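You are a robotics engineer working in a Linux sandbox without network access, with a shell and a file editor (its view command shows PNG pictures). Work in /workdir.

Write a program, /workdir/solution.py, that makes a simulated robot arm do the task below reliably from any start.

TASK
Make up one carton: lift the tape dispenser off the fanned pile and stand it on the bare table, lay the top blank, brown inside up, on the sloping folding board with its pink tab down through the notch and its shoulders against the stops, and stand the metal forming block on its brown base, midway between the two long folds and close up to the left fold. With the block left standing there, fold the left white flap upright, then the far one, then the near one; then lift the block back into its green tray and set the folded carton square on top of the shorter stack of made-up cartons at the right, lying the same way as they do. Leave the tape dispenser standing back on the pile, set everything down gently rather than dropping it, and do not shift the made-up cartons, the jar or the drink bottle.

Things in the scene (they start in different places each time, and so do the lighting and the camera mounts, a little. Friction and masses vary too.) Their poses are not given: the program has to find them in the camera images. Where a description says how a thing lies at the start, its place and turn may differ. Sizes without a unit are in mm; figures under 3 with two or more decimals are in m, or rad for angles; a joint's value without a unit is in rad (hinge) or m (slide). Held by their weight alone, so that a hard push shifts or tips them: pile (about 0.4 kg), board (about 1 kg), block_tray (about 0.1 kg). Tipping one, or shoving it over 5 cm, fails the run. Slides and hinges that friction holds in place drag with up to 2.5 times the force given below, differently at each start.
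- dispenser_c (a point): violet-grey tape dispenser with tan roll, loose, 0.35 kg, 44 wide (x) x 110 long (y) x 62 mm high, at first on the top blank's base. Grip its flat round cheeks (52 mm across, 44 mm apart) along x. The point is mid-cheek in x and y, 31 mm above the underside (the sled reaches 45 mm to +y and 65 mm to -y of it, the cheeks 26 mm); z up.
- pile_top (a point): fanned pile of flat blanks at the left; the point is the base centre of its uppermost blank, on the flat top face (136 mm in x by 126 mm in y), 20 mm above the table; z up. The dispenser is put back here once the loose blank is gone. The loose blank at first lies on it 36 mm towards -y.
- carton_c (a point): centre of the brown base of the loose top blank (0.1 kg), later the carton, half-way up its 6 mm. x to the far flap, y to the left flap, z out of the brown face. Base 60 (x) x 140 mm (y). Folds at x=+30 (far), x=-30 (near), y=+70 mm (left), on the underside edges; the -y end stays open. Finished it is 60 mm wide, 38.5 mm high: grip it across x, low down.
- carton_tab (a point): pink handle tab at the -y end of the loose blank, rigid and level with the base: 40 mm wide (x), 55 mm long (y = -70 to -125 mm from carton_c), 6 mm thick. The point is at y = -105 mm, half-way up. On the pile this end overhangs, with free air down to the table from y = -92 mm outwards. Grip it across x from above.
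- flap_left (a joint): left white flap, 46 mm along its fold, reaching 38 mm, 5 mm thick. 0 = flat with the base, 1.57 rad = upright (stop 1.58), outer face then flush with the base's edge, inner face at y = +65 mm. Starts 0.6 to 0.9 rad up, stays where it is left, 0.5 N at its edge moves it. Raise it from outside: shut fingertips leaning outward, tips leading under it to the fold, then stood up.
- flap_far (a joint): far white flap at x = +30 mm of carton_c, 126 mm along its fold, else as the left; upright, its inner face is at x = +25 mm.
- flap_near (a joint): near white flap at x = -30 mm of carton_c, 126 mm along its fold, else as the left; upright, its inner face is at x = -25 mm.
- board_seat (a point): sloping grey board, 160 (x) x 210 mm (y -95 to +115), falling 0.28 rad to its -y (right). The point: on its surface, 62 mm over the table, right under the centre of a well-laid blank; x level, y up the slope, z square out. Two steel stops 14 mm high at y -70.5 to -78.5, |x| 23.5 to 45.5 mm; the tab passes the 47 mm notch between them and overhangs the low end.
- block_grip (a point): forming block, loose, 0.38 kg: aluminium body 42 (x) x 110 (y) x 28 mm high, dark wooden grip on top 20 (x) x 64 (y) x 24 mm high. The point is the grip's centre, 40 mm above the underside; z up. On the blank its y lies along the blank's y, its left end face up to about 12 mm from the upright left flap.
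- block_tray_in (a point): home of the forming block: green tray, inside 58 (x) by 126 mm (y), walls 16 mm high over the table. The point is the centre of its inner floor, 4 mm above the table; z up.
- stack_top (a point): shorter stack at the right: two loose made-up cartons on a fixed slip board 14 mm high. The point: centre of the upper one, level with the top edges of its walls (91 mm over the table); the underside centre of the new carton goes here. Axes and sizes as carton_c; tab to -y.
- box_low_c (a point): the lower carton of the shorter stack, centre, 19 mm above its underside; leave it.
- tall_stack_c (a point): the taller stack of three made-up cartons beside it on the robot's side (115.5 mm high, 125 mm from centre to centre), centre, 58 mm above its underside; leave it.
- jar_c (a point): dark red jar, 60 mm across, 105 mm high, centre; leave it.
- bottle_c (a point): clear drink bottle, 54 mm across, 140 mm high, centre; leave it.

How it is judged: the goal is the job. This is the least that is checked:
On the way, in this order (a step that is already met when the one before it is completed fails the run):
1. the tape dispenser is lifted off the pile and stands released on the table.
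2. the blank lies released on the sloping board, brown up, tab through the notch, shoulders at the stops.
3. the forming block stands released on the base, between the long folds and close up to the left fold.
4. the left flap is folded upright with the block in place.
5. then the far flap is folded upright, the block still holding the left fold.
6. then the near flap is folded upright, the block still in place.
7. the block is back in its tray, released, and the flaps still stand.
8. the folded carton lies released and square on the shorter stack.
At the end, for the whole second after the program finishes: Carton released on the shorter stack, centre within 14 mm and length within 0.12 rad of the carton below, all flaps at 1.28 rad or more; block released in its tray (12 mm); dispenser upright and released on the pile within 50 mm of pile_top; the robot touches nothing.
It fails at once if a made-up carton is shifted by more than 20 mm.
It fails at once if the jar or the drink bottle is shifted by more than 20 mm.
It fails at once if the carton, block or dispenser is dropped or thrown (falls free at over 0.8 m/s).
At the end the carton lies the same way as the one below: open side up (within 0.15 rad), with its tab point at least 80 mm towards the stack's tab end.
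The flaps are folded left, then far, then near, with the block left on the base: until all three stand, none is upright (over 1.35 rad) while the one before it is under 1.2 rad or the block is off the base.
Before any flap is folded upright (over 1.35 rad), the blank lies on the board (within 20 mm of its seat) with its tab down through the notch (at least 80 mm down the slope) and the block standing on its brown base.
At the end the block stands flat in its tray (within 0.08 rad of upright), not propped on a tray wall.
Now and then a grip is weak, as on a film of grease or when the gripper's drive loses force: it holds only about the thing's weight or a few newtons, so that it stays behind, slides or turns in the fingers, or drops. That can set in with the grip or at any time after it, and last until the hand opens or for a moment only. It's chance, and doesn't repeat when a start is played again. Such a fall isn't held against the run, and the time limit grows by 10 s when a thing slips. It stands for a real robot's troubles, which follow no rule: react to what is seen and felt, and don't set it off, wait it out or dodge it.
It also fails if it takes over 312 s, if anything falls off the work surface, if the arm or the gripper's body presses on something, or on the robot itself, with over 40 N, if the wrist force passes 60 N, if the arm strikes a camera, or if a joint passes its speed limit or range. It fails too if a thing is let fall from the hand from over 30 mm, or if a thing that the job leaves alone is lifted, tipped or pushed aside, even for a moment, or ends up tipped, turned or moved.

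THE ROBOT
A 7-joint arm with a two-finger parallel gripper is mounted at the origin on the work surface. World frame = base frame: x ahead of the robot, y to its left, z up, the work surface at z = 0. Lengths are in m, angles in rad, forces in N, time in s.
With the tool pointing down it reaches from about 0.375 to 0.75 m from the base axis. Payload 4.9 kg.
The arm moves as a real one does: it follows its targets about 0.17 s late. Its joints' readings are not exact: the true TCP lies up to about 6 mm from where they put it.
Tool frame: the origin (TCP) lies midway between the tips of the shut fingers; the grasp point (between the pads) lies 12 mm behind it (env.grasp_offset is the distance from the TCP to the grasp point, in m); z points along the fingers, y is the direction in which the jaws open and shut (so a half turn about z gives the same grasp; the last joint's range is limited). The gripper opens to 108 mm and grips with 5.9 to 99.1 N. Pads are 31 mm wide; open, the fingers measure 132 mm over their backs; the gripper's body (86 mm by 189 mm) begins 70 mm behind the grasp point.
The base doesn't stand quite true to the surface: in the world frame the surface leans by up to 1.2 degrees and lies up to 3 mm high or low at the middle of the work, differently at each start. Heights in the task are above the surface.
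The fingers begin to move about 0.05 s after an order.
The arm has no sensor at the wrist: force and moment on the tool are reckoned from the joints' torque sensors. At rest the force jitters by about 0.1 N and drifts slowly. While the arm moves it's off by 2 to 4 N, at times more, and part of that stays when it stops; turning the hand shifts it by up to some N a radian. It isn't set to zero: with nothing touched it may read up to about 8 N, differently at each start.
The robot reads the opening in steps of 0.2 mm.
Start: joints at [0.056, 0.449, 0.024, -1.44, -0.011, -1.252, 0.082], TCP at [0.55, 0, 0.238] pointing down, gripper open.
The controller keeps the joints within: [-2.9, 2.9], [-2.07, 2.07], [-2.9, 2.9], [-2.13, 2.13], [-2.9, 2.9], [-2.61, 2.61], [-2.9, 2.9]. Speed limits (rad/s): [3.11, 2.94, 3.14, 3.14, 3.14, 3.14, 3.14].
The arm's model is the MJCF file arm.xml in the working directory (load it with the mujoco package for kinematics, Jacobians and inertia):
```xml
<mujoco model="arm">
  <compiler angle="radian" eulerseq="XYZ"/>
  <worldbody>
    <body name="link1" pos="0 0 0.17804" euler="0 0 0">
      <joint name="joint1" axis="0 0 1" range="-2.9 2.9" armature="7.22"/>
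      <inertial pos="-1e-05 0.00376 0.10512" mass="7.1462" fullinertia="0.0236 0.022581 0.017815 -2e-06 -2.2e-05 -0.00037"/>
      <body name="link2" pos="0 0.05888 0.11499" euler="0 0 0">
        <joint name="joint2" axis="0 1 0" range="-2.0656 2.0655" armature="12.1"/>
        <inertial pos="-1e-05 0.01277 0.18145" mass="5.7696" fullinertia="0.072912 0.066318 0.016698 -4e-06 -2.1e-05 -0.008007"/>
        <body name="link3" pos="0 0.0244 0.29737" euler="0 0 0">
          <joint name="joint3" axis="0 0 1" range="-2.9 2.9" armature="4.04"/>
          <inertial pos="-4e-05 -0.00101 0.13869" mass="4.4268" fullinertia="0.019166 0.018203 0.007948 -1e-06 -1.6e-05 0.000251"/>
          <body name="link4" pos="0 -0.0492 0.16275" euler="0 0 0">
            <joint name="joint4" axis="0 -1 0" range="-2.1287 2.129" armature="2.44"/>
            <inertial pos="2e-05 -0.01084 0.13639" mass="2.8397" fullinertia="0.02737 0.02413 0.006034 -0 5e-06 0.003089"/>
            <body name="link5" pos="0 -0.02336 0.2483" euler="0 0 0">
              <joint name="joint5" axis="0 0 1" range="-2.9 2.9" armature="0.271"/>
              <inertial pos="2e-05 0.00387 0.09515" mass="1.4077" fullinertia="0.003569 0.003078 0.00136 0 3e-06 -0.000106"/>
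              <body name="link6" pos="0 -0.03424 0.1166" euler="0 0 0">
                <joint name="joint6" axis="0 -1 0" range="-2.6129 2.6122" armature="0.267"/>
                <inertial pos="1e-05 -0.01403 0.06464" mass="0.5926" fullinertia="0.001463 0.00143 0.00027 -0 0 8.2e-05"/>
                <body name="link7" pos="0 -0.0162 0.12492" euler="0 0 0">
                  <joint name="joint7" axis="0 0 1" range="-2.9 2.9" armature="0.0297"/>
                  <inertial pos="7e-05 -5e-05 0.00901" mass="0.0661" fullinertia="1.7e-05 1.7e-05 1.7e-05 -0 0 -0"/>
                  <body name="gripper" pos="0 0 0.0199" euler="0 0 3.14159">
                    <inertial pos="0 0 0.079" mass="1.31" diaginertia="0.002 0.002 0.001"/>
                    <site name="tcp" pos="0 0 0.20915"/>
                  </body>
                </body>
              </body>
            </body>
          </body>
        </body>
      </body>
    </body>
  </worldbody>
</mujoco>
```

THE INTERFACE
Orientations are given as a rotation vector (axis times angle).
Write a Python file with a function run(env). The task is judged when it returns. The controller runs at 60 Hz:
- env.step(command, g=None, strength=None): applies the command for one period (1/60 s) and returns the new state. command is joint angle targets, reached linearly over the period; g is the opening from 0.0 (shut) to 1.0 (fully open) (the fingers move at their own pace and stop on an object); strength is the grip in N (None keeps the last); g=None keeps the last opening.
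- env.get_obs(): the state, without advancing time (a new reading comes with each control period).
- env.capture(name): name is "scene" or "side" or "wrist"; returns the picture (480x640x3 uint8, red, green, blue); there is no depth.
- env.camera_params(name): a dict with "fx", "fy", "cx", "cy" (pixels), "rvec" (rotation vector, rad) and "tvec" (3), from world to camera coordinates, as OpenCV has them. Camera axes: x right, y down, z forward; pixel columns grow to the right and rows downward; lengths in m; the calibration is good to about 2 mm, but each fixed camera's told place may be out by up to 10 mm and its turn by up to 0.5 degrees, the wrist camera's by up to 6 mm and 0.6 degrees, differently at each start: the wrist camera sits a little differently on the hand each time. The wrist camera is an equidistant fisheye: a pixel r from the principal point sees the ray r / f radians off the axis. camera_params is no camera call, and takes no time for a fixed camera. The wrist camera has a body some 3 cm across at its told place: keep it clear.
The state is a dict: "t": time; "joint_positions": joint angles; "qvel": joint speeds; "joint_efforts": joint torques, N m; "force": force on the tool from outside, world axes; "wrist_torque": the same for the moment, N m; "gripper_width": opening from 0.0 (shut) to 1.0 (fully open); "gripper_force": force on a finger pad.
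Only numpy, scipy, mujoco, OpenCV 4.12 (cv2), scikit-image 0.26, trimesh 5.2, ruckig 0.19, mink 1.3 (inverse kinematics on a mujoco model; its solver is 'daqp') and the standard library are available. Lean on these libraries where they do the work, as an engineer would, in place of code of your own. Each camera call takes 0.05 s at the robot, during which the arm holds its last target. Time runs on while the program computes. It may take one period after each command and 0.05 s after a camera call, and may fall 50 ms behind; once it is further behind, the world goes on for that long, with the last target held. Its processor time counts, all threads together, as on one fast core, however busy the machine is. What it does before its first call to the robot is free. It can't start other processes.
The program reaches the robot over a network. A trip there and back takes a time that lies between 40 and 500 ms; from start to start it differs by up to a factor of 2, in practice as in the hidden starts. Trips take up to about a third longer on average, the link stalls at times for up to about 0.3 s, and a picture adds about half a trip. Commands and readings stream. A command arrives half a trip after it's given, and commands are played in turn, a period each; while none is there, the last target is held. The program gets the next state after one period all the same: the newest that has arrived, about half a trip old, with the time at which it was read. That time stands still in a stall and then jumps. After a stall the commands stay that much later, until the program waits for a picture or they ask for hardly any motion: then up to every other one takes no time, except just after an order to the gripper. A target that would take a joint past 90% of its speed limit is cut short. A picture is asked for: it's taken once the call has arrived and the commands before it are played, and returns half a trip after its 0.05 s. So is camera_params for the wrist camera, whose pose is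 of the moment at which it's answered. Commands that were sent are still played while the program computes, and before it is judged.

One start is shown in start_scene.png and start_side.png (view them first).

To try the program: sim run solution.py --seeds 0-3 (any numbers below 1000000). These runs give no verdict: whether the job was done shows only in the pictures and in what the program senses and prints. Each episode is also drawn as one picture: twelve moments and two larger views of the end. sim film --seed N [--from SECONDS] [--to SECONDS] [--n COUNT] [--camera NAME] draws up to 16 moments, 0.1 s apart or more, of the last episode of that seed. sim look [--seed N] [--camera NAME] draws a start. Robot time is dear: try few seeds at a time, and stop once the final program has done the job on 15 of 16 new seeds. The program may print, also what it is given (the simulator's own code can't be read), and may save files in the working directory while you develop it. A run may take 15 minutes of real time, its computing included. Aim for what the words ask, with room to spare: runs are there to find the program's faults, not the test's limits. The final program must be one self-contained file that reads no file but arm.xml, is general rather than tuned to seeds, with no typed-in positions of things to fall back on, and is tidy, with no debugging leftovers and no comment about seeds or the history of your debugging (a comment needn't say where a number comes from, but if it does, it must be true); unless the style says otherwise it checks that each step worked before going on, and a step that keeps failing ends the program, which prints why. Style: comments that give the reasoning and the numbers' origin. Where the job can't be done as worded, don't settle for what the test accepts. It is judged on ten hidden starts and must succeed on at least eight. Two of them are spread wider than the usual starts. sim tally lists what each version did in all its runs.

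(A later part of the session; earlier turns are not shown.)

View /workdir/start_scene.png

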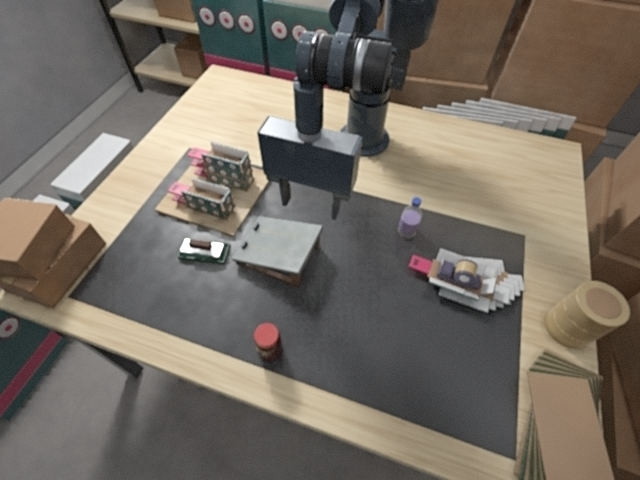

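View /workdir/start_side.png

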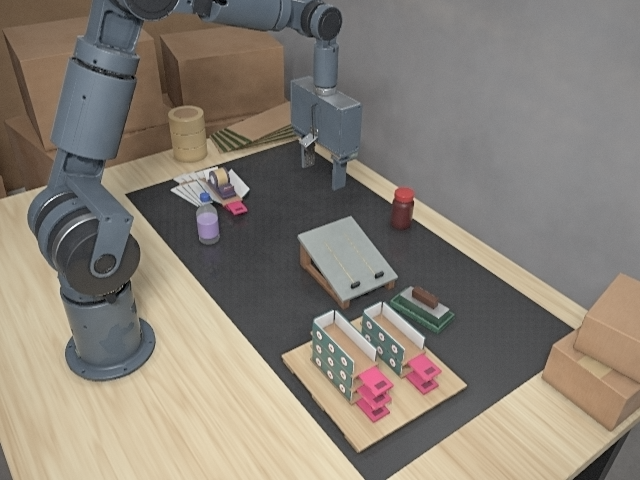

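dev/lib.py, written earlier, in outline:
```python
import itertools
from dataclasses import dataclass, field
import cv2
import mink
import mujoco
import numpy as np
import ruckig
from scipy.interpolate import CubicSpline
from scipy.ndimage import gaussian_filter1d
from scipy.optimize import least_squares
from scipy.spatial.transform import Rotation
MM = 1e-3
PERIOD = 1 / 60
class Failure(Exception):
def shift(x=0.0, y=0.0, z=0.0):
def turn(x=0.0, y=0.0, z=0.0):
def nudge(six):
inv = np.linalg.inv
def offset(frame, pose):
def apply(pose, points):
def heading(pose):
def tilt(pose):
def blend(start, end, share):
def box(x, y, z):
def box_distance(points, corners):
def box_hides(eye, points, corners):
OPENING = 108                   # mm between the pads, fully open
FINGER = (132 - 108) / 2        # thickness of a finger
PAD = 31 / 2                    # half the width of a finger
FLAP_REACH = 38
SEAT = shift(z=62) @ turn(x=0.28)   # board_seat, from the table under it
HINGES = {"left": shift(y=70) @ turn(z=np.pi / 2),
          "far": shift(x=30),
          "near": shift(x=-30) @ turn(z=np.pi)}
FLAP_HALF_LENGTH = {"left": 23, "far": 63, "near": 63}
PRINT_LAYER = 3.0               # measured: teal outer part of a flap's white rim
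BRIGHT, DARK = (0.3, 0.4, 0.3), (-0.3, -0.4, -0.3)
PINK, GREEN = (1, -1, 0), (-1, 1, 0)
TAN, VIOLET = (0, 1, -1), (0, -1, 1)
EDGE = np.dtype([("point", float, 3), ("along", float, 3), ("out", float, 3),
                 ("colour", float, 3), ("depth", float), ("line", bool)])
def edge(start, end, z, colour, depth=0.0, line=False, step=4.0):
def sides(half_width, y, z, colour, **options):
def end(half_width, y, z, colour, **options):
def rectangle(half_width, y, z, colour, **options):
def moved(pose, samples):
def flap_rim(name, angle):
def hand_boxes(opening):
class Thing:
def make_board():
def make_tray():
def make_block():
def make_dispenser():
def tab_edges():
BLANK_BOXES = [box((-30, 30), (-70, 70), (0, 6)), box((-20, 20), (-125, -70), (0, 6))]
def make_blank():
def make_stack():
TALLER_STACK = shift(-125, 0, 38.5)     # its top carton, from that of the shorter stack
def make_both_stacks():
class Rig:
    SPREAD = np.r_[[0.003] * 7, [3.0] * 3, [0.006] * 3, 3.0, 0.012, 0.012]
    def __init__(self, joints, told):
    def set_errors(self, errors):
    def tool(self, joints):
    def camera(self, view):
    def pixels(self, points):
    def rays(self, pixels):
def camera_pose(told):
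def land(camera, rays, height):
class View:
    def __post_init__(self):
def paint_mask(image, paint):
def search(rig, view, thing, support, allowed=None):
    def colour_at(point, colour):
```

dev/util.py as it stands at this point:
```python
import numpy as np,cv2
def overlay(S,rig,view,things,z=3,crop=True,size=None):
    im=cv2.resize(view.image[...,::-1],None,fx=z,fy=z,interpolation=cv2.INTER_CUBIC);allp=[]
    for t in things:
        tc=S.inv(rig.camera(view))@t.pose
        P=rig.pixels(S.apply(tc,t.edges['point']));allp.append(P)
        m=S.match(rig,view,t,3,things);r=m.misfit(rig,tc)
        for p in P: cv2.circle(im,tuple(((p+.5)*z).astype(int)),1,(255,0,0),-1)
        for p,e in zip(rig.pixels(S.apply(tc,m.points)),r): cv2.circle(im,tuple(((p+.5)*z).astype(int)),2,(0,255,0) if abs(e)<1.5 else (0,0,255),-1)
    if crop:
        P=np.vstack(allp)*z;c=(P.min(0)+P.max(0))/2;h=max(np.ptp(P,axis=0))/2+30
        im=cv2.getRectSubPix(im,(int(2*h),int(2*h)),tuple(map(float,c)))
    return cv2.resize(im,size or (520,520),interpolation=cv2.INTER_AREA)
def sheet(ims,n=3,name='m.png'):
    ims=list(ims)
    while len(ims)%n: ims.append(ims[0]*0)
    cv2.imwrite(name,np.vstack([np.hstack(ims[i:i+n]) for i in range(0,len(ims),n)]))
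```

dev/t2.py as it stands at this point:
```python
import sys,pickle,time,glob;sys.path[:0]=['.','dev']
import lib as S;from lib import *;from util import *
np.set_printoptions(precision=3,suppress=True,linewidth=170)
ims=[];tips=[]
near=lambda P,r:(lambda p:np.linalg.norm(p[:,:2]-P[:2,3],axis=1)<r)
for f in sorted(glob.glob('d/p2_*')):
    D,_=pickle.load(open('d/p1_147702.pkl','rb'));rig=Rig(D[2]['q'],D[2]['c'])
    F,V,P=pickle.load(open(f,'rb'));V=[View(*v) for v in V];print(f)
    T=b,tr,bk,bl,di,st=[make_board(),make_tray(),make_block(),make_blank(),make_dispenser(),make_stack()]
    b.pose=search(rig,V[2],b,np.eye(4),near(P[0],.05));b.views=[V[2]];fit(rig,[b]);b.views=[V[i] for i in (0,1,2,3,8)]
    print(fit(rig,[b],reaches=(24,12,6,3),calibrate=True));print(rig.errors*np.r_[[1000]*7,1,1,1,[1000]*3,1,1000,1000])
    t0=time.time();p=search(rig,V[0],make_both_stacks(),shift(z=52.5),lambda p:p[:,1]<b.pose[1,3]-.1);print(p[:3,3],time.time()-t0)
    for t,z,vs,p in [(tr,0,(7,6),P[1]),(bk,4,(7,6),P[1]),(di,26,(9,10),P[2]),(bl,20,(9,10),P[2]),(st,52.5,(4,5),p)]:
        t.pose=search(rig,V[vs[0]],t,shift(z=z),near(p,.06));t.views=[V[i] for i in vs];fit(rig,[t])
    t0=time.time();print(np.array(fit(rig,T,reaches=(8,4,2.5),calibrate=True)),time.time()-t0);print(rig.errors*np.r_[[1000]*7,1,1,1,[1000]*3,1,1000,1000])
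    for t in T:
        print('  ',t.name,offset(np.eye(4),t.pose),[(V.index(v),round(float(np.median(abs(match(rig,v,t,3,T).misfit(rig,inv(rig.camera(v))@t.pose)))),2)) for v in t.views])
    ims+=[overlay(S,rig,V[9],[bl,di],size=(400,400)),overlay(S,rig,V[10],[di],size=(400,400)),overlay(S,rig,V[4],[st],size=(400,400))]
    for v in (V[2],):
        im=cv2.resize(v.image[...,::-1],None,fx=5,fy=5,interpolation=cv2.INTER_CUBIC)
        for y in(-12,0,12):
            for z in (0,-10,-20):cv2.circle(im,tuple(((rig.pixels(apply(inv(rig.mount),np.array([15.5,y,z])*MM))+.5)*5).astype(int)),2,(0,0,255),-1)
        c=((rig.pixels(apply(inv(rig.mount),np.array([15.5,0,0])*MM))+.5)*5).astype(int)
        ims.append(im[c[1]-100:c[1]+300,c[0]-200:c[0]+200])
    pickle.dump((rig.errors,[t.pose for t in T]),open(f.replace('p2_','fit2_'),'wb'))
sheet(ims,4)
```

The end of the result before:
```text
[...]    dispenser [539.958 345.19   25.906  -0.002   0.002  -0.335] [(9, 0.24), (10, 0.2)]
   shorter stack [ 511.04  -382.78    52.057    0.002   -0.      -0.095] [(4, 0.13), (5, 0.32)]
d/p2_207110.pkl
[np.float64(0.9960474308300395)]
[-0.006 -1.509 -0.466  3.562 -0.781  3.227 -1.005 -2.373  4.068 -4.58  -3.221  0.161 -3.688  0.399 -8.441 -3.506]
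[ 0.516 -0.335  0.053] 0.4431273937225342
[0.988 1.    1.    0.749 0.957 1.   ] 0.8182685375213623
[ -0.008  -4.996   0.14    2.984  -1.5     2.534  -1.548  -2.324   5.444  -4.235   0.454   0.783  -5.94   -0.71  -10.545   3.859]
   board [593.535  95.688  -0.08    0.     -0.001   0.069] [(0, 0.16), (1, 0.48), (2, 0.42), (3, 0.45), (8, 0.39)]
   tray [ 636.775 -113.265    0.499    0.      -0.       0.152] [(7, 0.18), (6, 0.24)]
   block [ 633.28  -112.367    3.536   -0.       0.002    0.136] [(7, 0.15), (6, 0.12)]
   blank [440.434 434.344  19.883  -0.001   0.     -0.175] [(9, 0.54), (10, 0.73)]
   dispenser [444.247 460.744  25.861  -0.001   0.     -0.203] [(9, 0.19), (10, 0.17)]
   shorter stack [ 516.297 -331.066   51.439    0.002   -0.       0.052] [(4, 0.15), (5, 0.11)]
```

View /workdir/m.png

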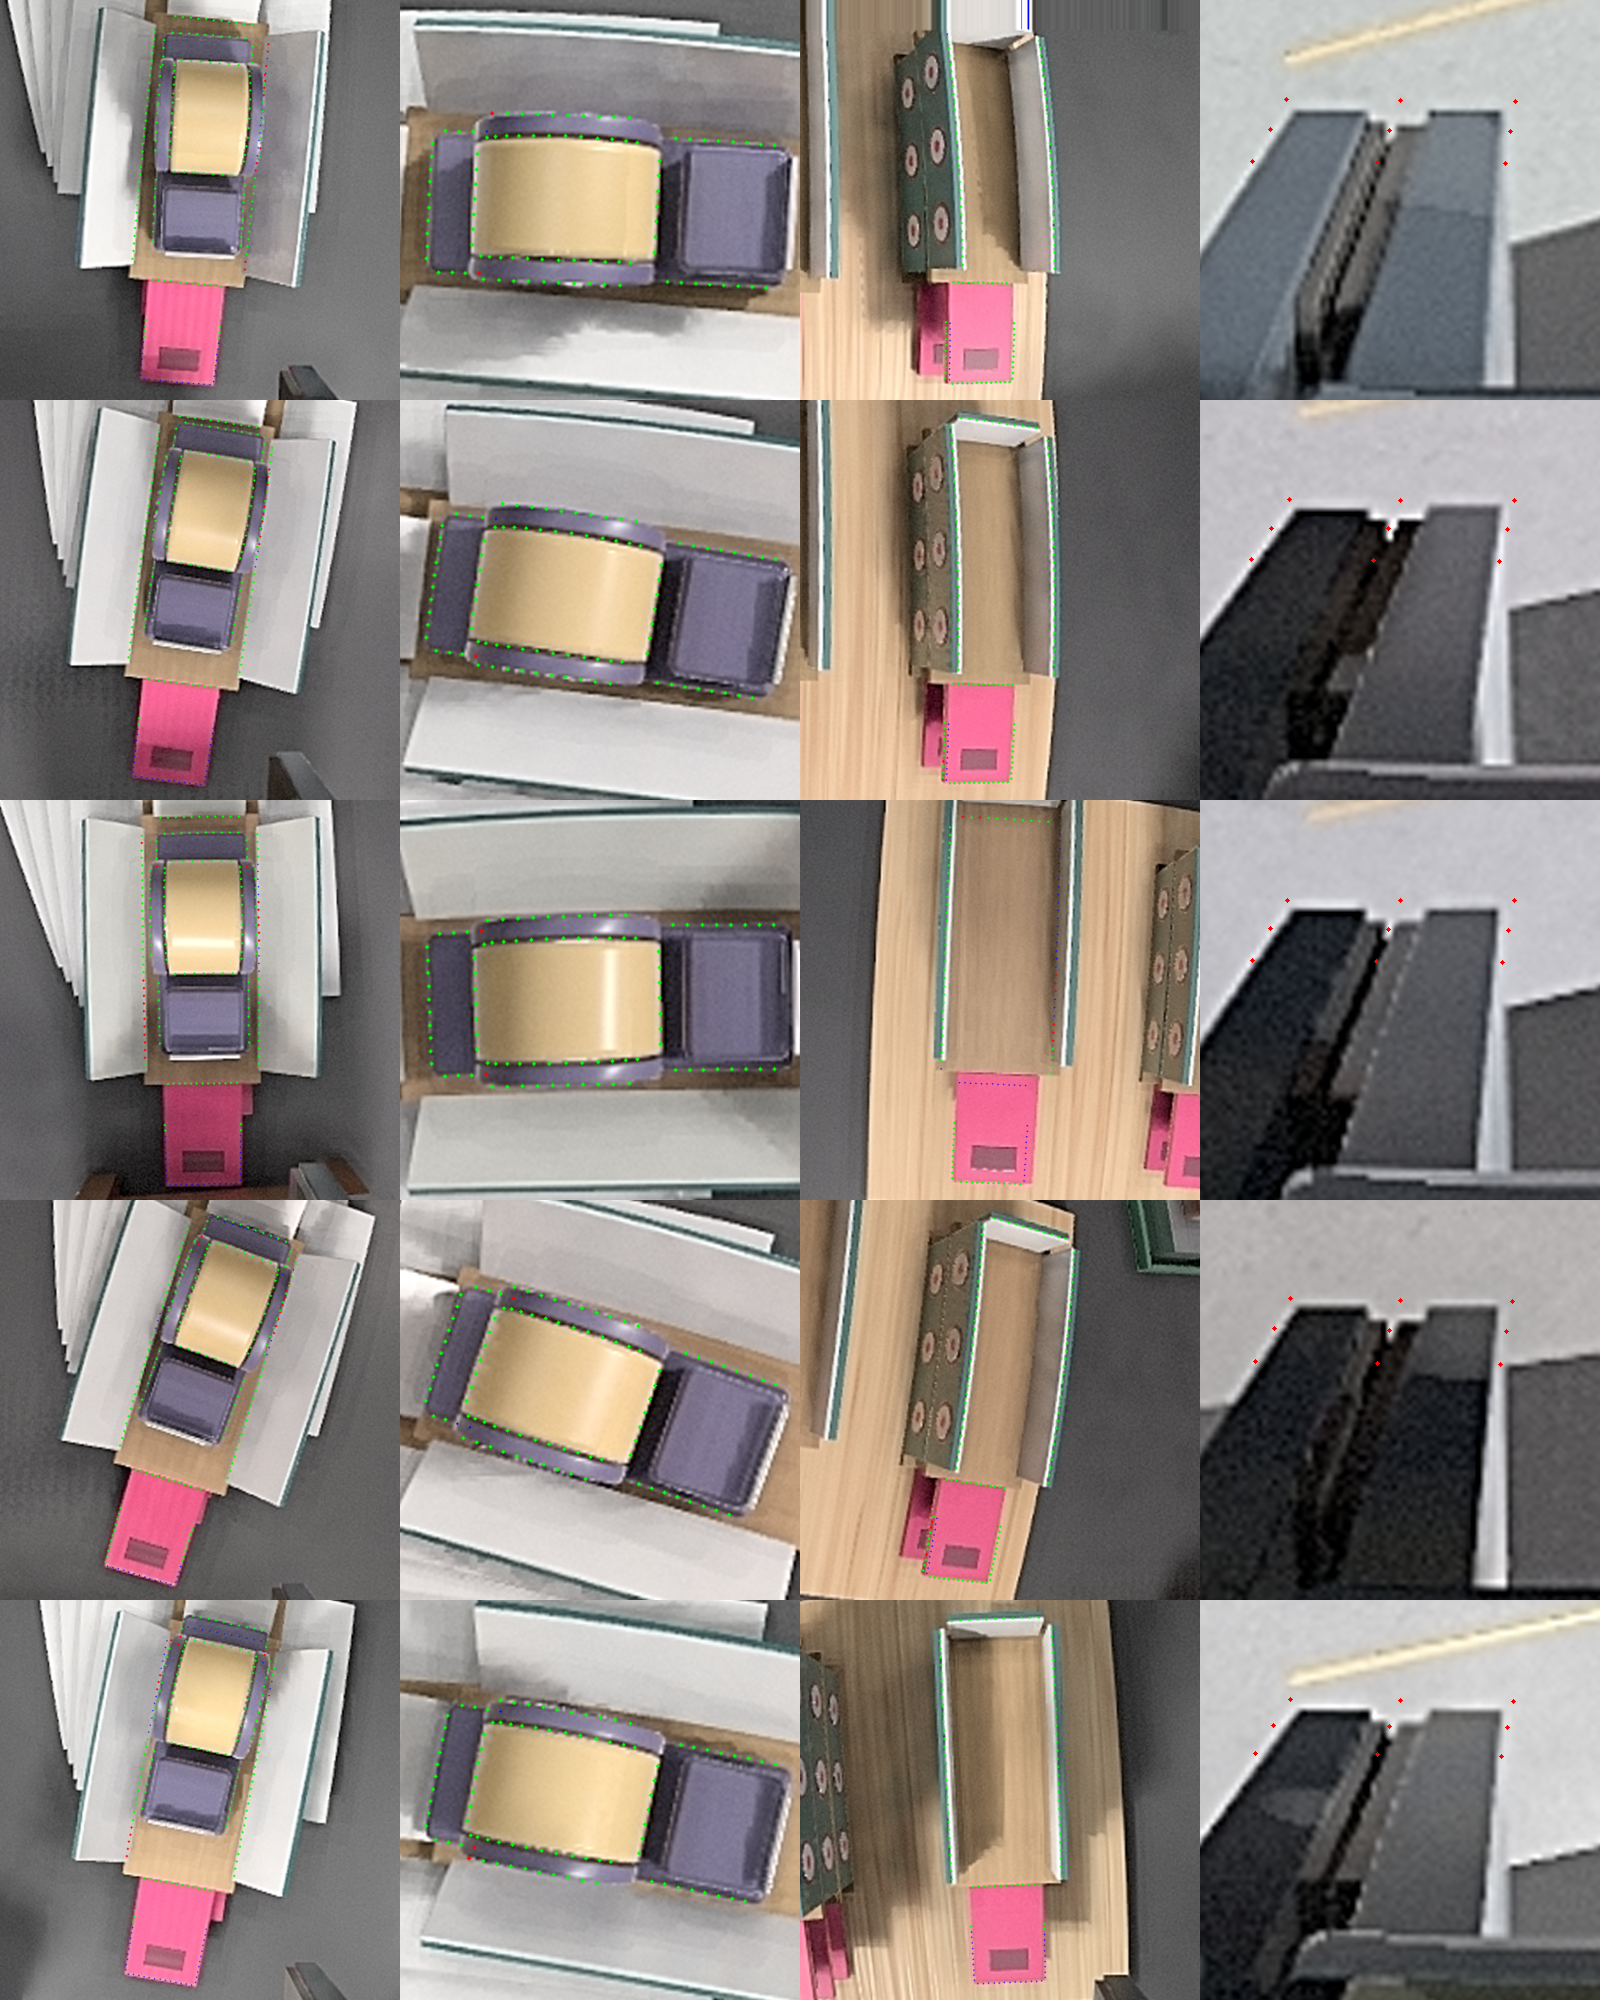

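```bash
cd /workdir; cat > dev/t3.py <<'E'
import sys,pickle,time,glob;sys.path[:0]=['.','dev']
import lib as S;from lib import *;from util import *
np.set_printoptions(precision=2,suppress=True,linewidth=190)
for f in sorted(glob.glob('d/p2_*')):
    D,_=pickle.load(open('d/p1_147702.pkl','rb'));rig=Rig(D[2]['q'],D[2]['c'])
    F,V,P=pickle.load(open(f,'rb'));V=[View(*v) for v in V];print(f)
    T=b,tr,bk,bl,di,st=[make_board(),make_tray(),make_block(),make_blank(),make_dispenser(),make_stack()]
    e,P=pickle.load(open(f.replace('p2_','fit2_'),'rb'));rig.set_errors(e)
    for t,p,vs in zip(T,P,[(0,1,2,3,8),(0,7,6),(0,7,6),(9,10),(9,10),(4,5)]):t.pose=p;t.views=[V[i] for i in vs]
    if '191175' in f: T=T[:-1]
    M=[(i,v,match(rig,v,t,4,T)) for i,t in enumerate(T) for v in t.views]
    G={}
    for v in V:
        rig.data.qpos[:]=v.joints;mujoco.mj_forward(rig.model,rig.data);G[v]=rig.data.qfrc_bias.copy()
    SG={v:np.sign(v.joints-(V[i-1].joints if i else D[2]['q'])) for i,v in enumerate(V)}
    f0,c0=rig.focal.copy(),rig.centre.copy()
    def res(x,mode):
        rig.set_errors(x[:16]*rig.SPREAD);ex=x[16:37]*mode;r=[]
        rig.focal=f0*(1+ex[0]*.01);rig.centre=c0+ex[1:3]*3
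        for i,v,m in M:
            pose=P[i]@nudge(x[37+6*i:43+6*i]*RESTING);p=m.points.copy()
            if i==0:
                p=apply(inv(SEAT),p);L=p[:,2]>1e-4;p[L,0]+=np.sign(p[L,0])*ex[4]*MM;p[L,2]+=ex[5]*MM
                s=abs(p[:,0])>.0795;p[s,0]+=np.sign(p[s,0])*ex[6]*MM;s=abs(p[:,1]-.01)>.1045;p[s,1]+=np.sign(p[s,1])*ex[7]*MM;p=apply(SEAT,p)
            if i==3:
                s=abs(p[:,0])>.029;p[s,0]+=np.sign(p[s,0])*ex[8]*MM;p[p[:,1]>.069,1]+=ex[8]*MM
            q=v.joints.copy();q[1]-=G[v][1]*ex[9]*1e-4;q[2]-=G[v][2]*ex[10]*2e-4;q[3]-=G[v][3]*ex[11]*2e-4;q[4:6]-=G[v][4:6]*ex[12:14]*1e-3
            q+=SG[v]*ex[14:21]*1e-3
            pc=apply(inv(rig.tool(q)@rig.mount)@pose,p);px=rig.pixels(pc)-rig.centre
            px=px*(1+ex[3]*.02*np.sum((px/380)**2,1,keepdims=True))+rig.centre
            r.append(np.sum((px-m.pixels)*m.normals,1))
        r=np.concatenate(r);res.r=r
        return np.r_[np.sign(r)*np.sqrt(np.log1p(r*r)),x]
    for name,mode in [('dims',np.r_[[0]*4,[1]*5,[0]*12]),('+lens',np.r_[[1]*9,[0]*12]),('+sag',np.r_[[0]*4,[1]*10,[0]*7]),('both',np.r_[[1]*14,[0]*7]),('all',np.ones(21))]:
        s=least_squares(res,np.r_[e/rig.SPREAD,np.zeros(21+6*len(T))],args=(mode,),ftol=1e-4);res(s.x,mode)
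        print('%6s cost %.0f rms %.2f'%(name,s.cost,np.median(abs(res.r))*1.48),s.x[:7]*3,s.x[7:10]*3,s.x[16:37][mode>0])
E
OMP_NUM_THREADS=1 python dev/t3.py
```

```text
d/p2_158345.pkl
  dims cost 118 rms 0.21 [-0.06 -3.9   0.26  2.62  0.08  5.1   0.28] [-3.02 -1.67  3.25] [-0.92  0.46 -0.06 -0.24 -0.93]
 +lens cost 115 rms 0.20 [-0.07 -3.    0.22  2.99 -0.09  4.78  0.06] [-3.33 -0.88  1.38] [ 0.64 -0.4   0.14 -0.   -0.95  0.61 -0.11 -0.23 -0.95]
  +sag cost 114 rms 0.19 [-0.06 -0.5  -0.08  2.69 -0.1   3.61 -0.19] [-3.18 -1.28  3.21] [-0.97  0.66 -0.16 -0.27 -0.94 -0.75  0.46 -0.72 -0.11 -0.54]
  both cost 113 rms 0.19 [-0.06 -0.98  0.03  2.58 -0.27  3.38 -0.2 ] [-3.3  -0.95  1.96] [ 0.45 -0.43  0.21 -0.05 -0.98  0.75 -0.17 -0.26 -0.96 -0.53  0.48 -0.83  0.04 -0.42]
   all cost 110 rms 0.19 [-0.09 -0.92  1.48  3.46 -0.55  2.97  0.33] [-3.11 -0.84  1.64] [ 0.4  -0.38  0.33 -0.03 -0.96  0.75 -0.1  -0.22 -0.94 -0.23  0.34 -1.05 -0.09 -0.31  0.03 -0.43 -0.11 -0.47  0.21 -0.48  0.12]
d/p2_177903.pkl
  dims cost 101 rms 0.22 [-0.03 -3.59 -0.76  3.05 -0.65  4.84  0.91] [ 1.74 -0.13  0.28] [-0.95  0.65 -0.2  -0.21 -0.83]
 +lens cost 98 rms 0.23 [-0.05 -2.96 -0.24  3.05 -0.67  4.54  0.87] [ 1.79  0.63 -1.6 ] [ 0.57  0.15  0.41  0.1  -0.96  0.77 -0.23 -0.2  -0.85]
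  +sag cost 98 rms 0.21 [-0.04 -0.53 -0.45  2.7  -0.65  4.17  0.79] [ 1.97 -0.14  0.51] [-0.98  0.83 -0.23 -0.2  -0.83 -0.71  0.69 -0.69 -0.09 -0.19]
  both cost 96 rms 0.22 [-0.06 -1.23 -0.13  2.5  -0.94  3.29  0.75] [ 2.01  0.49 -1.02] [ 0.45  0.2   0.46  0.15 -0.99  0.93 -0.26 -0.21 -0.86 -0.44  0.8  -0.83  0.21 -0.09]
   all cost 94 rms 0.21 [-0.09 -1.38  1.76  3.38 -1.24  2.82  0.87] [ 1.9   0.39 -1.65] [ 0.57  0.2   0.55  0.15 -0.97  0.86 -0.21 -0.23 -0.85 -0.29  0.39 -0.85  0.   -0.01 -0.33  0.22 -0.05  0.05 -0.03 -0.03 -0.15]
d/p2_191175.pkl
  dims cost 103 rms 0.22 [-0.   -2.88  0.16  3.52 -0.82  4.04 -0.35] [-1.4   0.21  0.81] [-0.88  0.56 -0.04 -0.06 -0.84]
 +lens cost 100 rms 0.23 [-0.01 -2.05  0.55  3.59 -0.94  3.62 -0.36] [-1.4   0.91 -1.17] [ 0.53 -0.36  0.5   0.15 -0.88  0.64 -0.05 -0.06 -0.85]
  +sag cost 101 rms 0.23 [-0.01 -1.12  0.11  3.31 -0.53  3.12 -0.48] [-1.32  0.24  0.52] [-0.89  0.67 -0.04 -0.01 -0.84 -0.57  0.24 -0.63 -0.44 -0.41]
  both cost 99 rms 0.23 [-0.01 -1.53  0.38  3.22 -0.85  2.49 -0.41] [-1.28  0.88 -1.37] [ 0.5  -0.36  0.48  0.15 -0.88  0.7  -0.05 -0.04 -0.86 -0.16  0.34 -0.67 -0.2  -0.29]
   all cost 98 rms 0.23 [-0.01 -1.37  0.84  2.51 -1.09  2.42 -0.28] [-1.38  1.   -1.61] [ 0.46 -0.4   0.49  0.15 -0.87  0.71 -0.02 -0.01 -0.85 -0.22  0.2  -0.91 -0.14 -0.29 -0.01  0.11 -0.03 -0.15  0.21 -0.13 -0.11]
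d/p2_194851.pkl
  dims cost 118 rms 0.25 [-0.04 -5.54 -0.56  2.63 -0.61  5.59 -1.4 ] [-1.14 -4.81 -2.68] [-0.91  0.78 -0.12 -0.26 -0.55]
 +lens cost 116 rms 0.25 [-0.04 -4.62 -0.61  3.2  -0.74  4.87 -1.59] [-1.29 -4.22 -4.08] [ 0.35  0.4   0.17  0.05 -0.9   0.83 -0.11 -0.21 -0.55]
  +sag cost 115 rms 0.25 [-0.03 -2.16 -1.09  3.34 -0.64  3.77 -1.69] [-1.3  -4.57 -2.7 ] [-0.93  0.76 -0.17 -0.25 -0.54 -0.68  0.3  -0.66 -0.17 -0.25]
  both cost 114 rms 0.25 [-0.03 -2.33 -0.97  3.33 -0.73  3.56 -1.73] [-1.28 -4.38 -3.37] [ 0.19  0.34  0.1  -0.01 -0.92  0.78 -0.16 -0.24 -0.54 -0.54  0.38 -0.71 -0.14 -0.19]
   all cost 110 rms 0.24 [-0.06 -1.98  1.5   3.42 -1.45  3.72 -1.25] [-1.44 -4.21 -3.55] [-0.04  0.27  0.1   0.11 -0.88  0.63 -0.08 -0.13 -0.51 -0.25 -0.08 -1.   -0.24 -0.23  0.03 -0.58 -0.06 -0.41  0.69 -0.44  0.02]
d/p2_207110.pkl
  dims cost 112 rms 0.24 [-0.01 -6.48 -0.33  2.15 -0.66  3.27 -1.44] [-2.27  5.18 -3.24] [-0.83  0.33 -0.14 -0.14 -0.74]
 +lens cost 111 rms 0.23 [-0.02 -5.71 -0.1   2.11 -0.73  3.41 -1.46] [-2.21  5.59 -4.36] [ 0.39  0.07  0.01 -0.06 -0.84  0.39 -0.15 -0.13 -0.75]
  +sag cost 109 rms 0.24 [-0.03 -3.6   0.25  1.58 -0.67  3.11 -1.52] [-2.16  5.15 -2.67] [-0.8   0.25 -0.07 -0.06 -0.74 -0.58  0.55 -0.6  -0.07  0.81]
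  both cost 109 rms 0.24 [-0.04 -3.69  0.24  1.49 -0.72  3.14 -1.52] [-2.13  5.23 -3.04] [ 0.13  0.11 -0.12 -0.02 -0.8   0.25 -0.08 -0.07 -0.74 -0.5   0.57 -0.63 -0.05  0.84]
   all cost 107 rms 0.22 [-0.03 -3.43  0.39  2.95 -0.63  2.45 -1.55] [-1.95  5.06 -2.82] [ 0.13  0.13 -0.11 -0.02 -0.8   0.22 -0.06 -0.05 -0.74 -0.76  0.42 -0.45 -0.29  1.02 -0.09  0.37 -0.06  0.32 -0.29  0.06  0.2 ]
```

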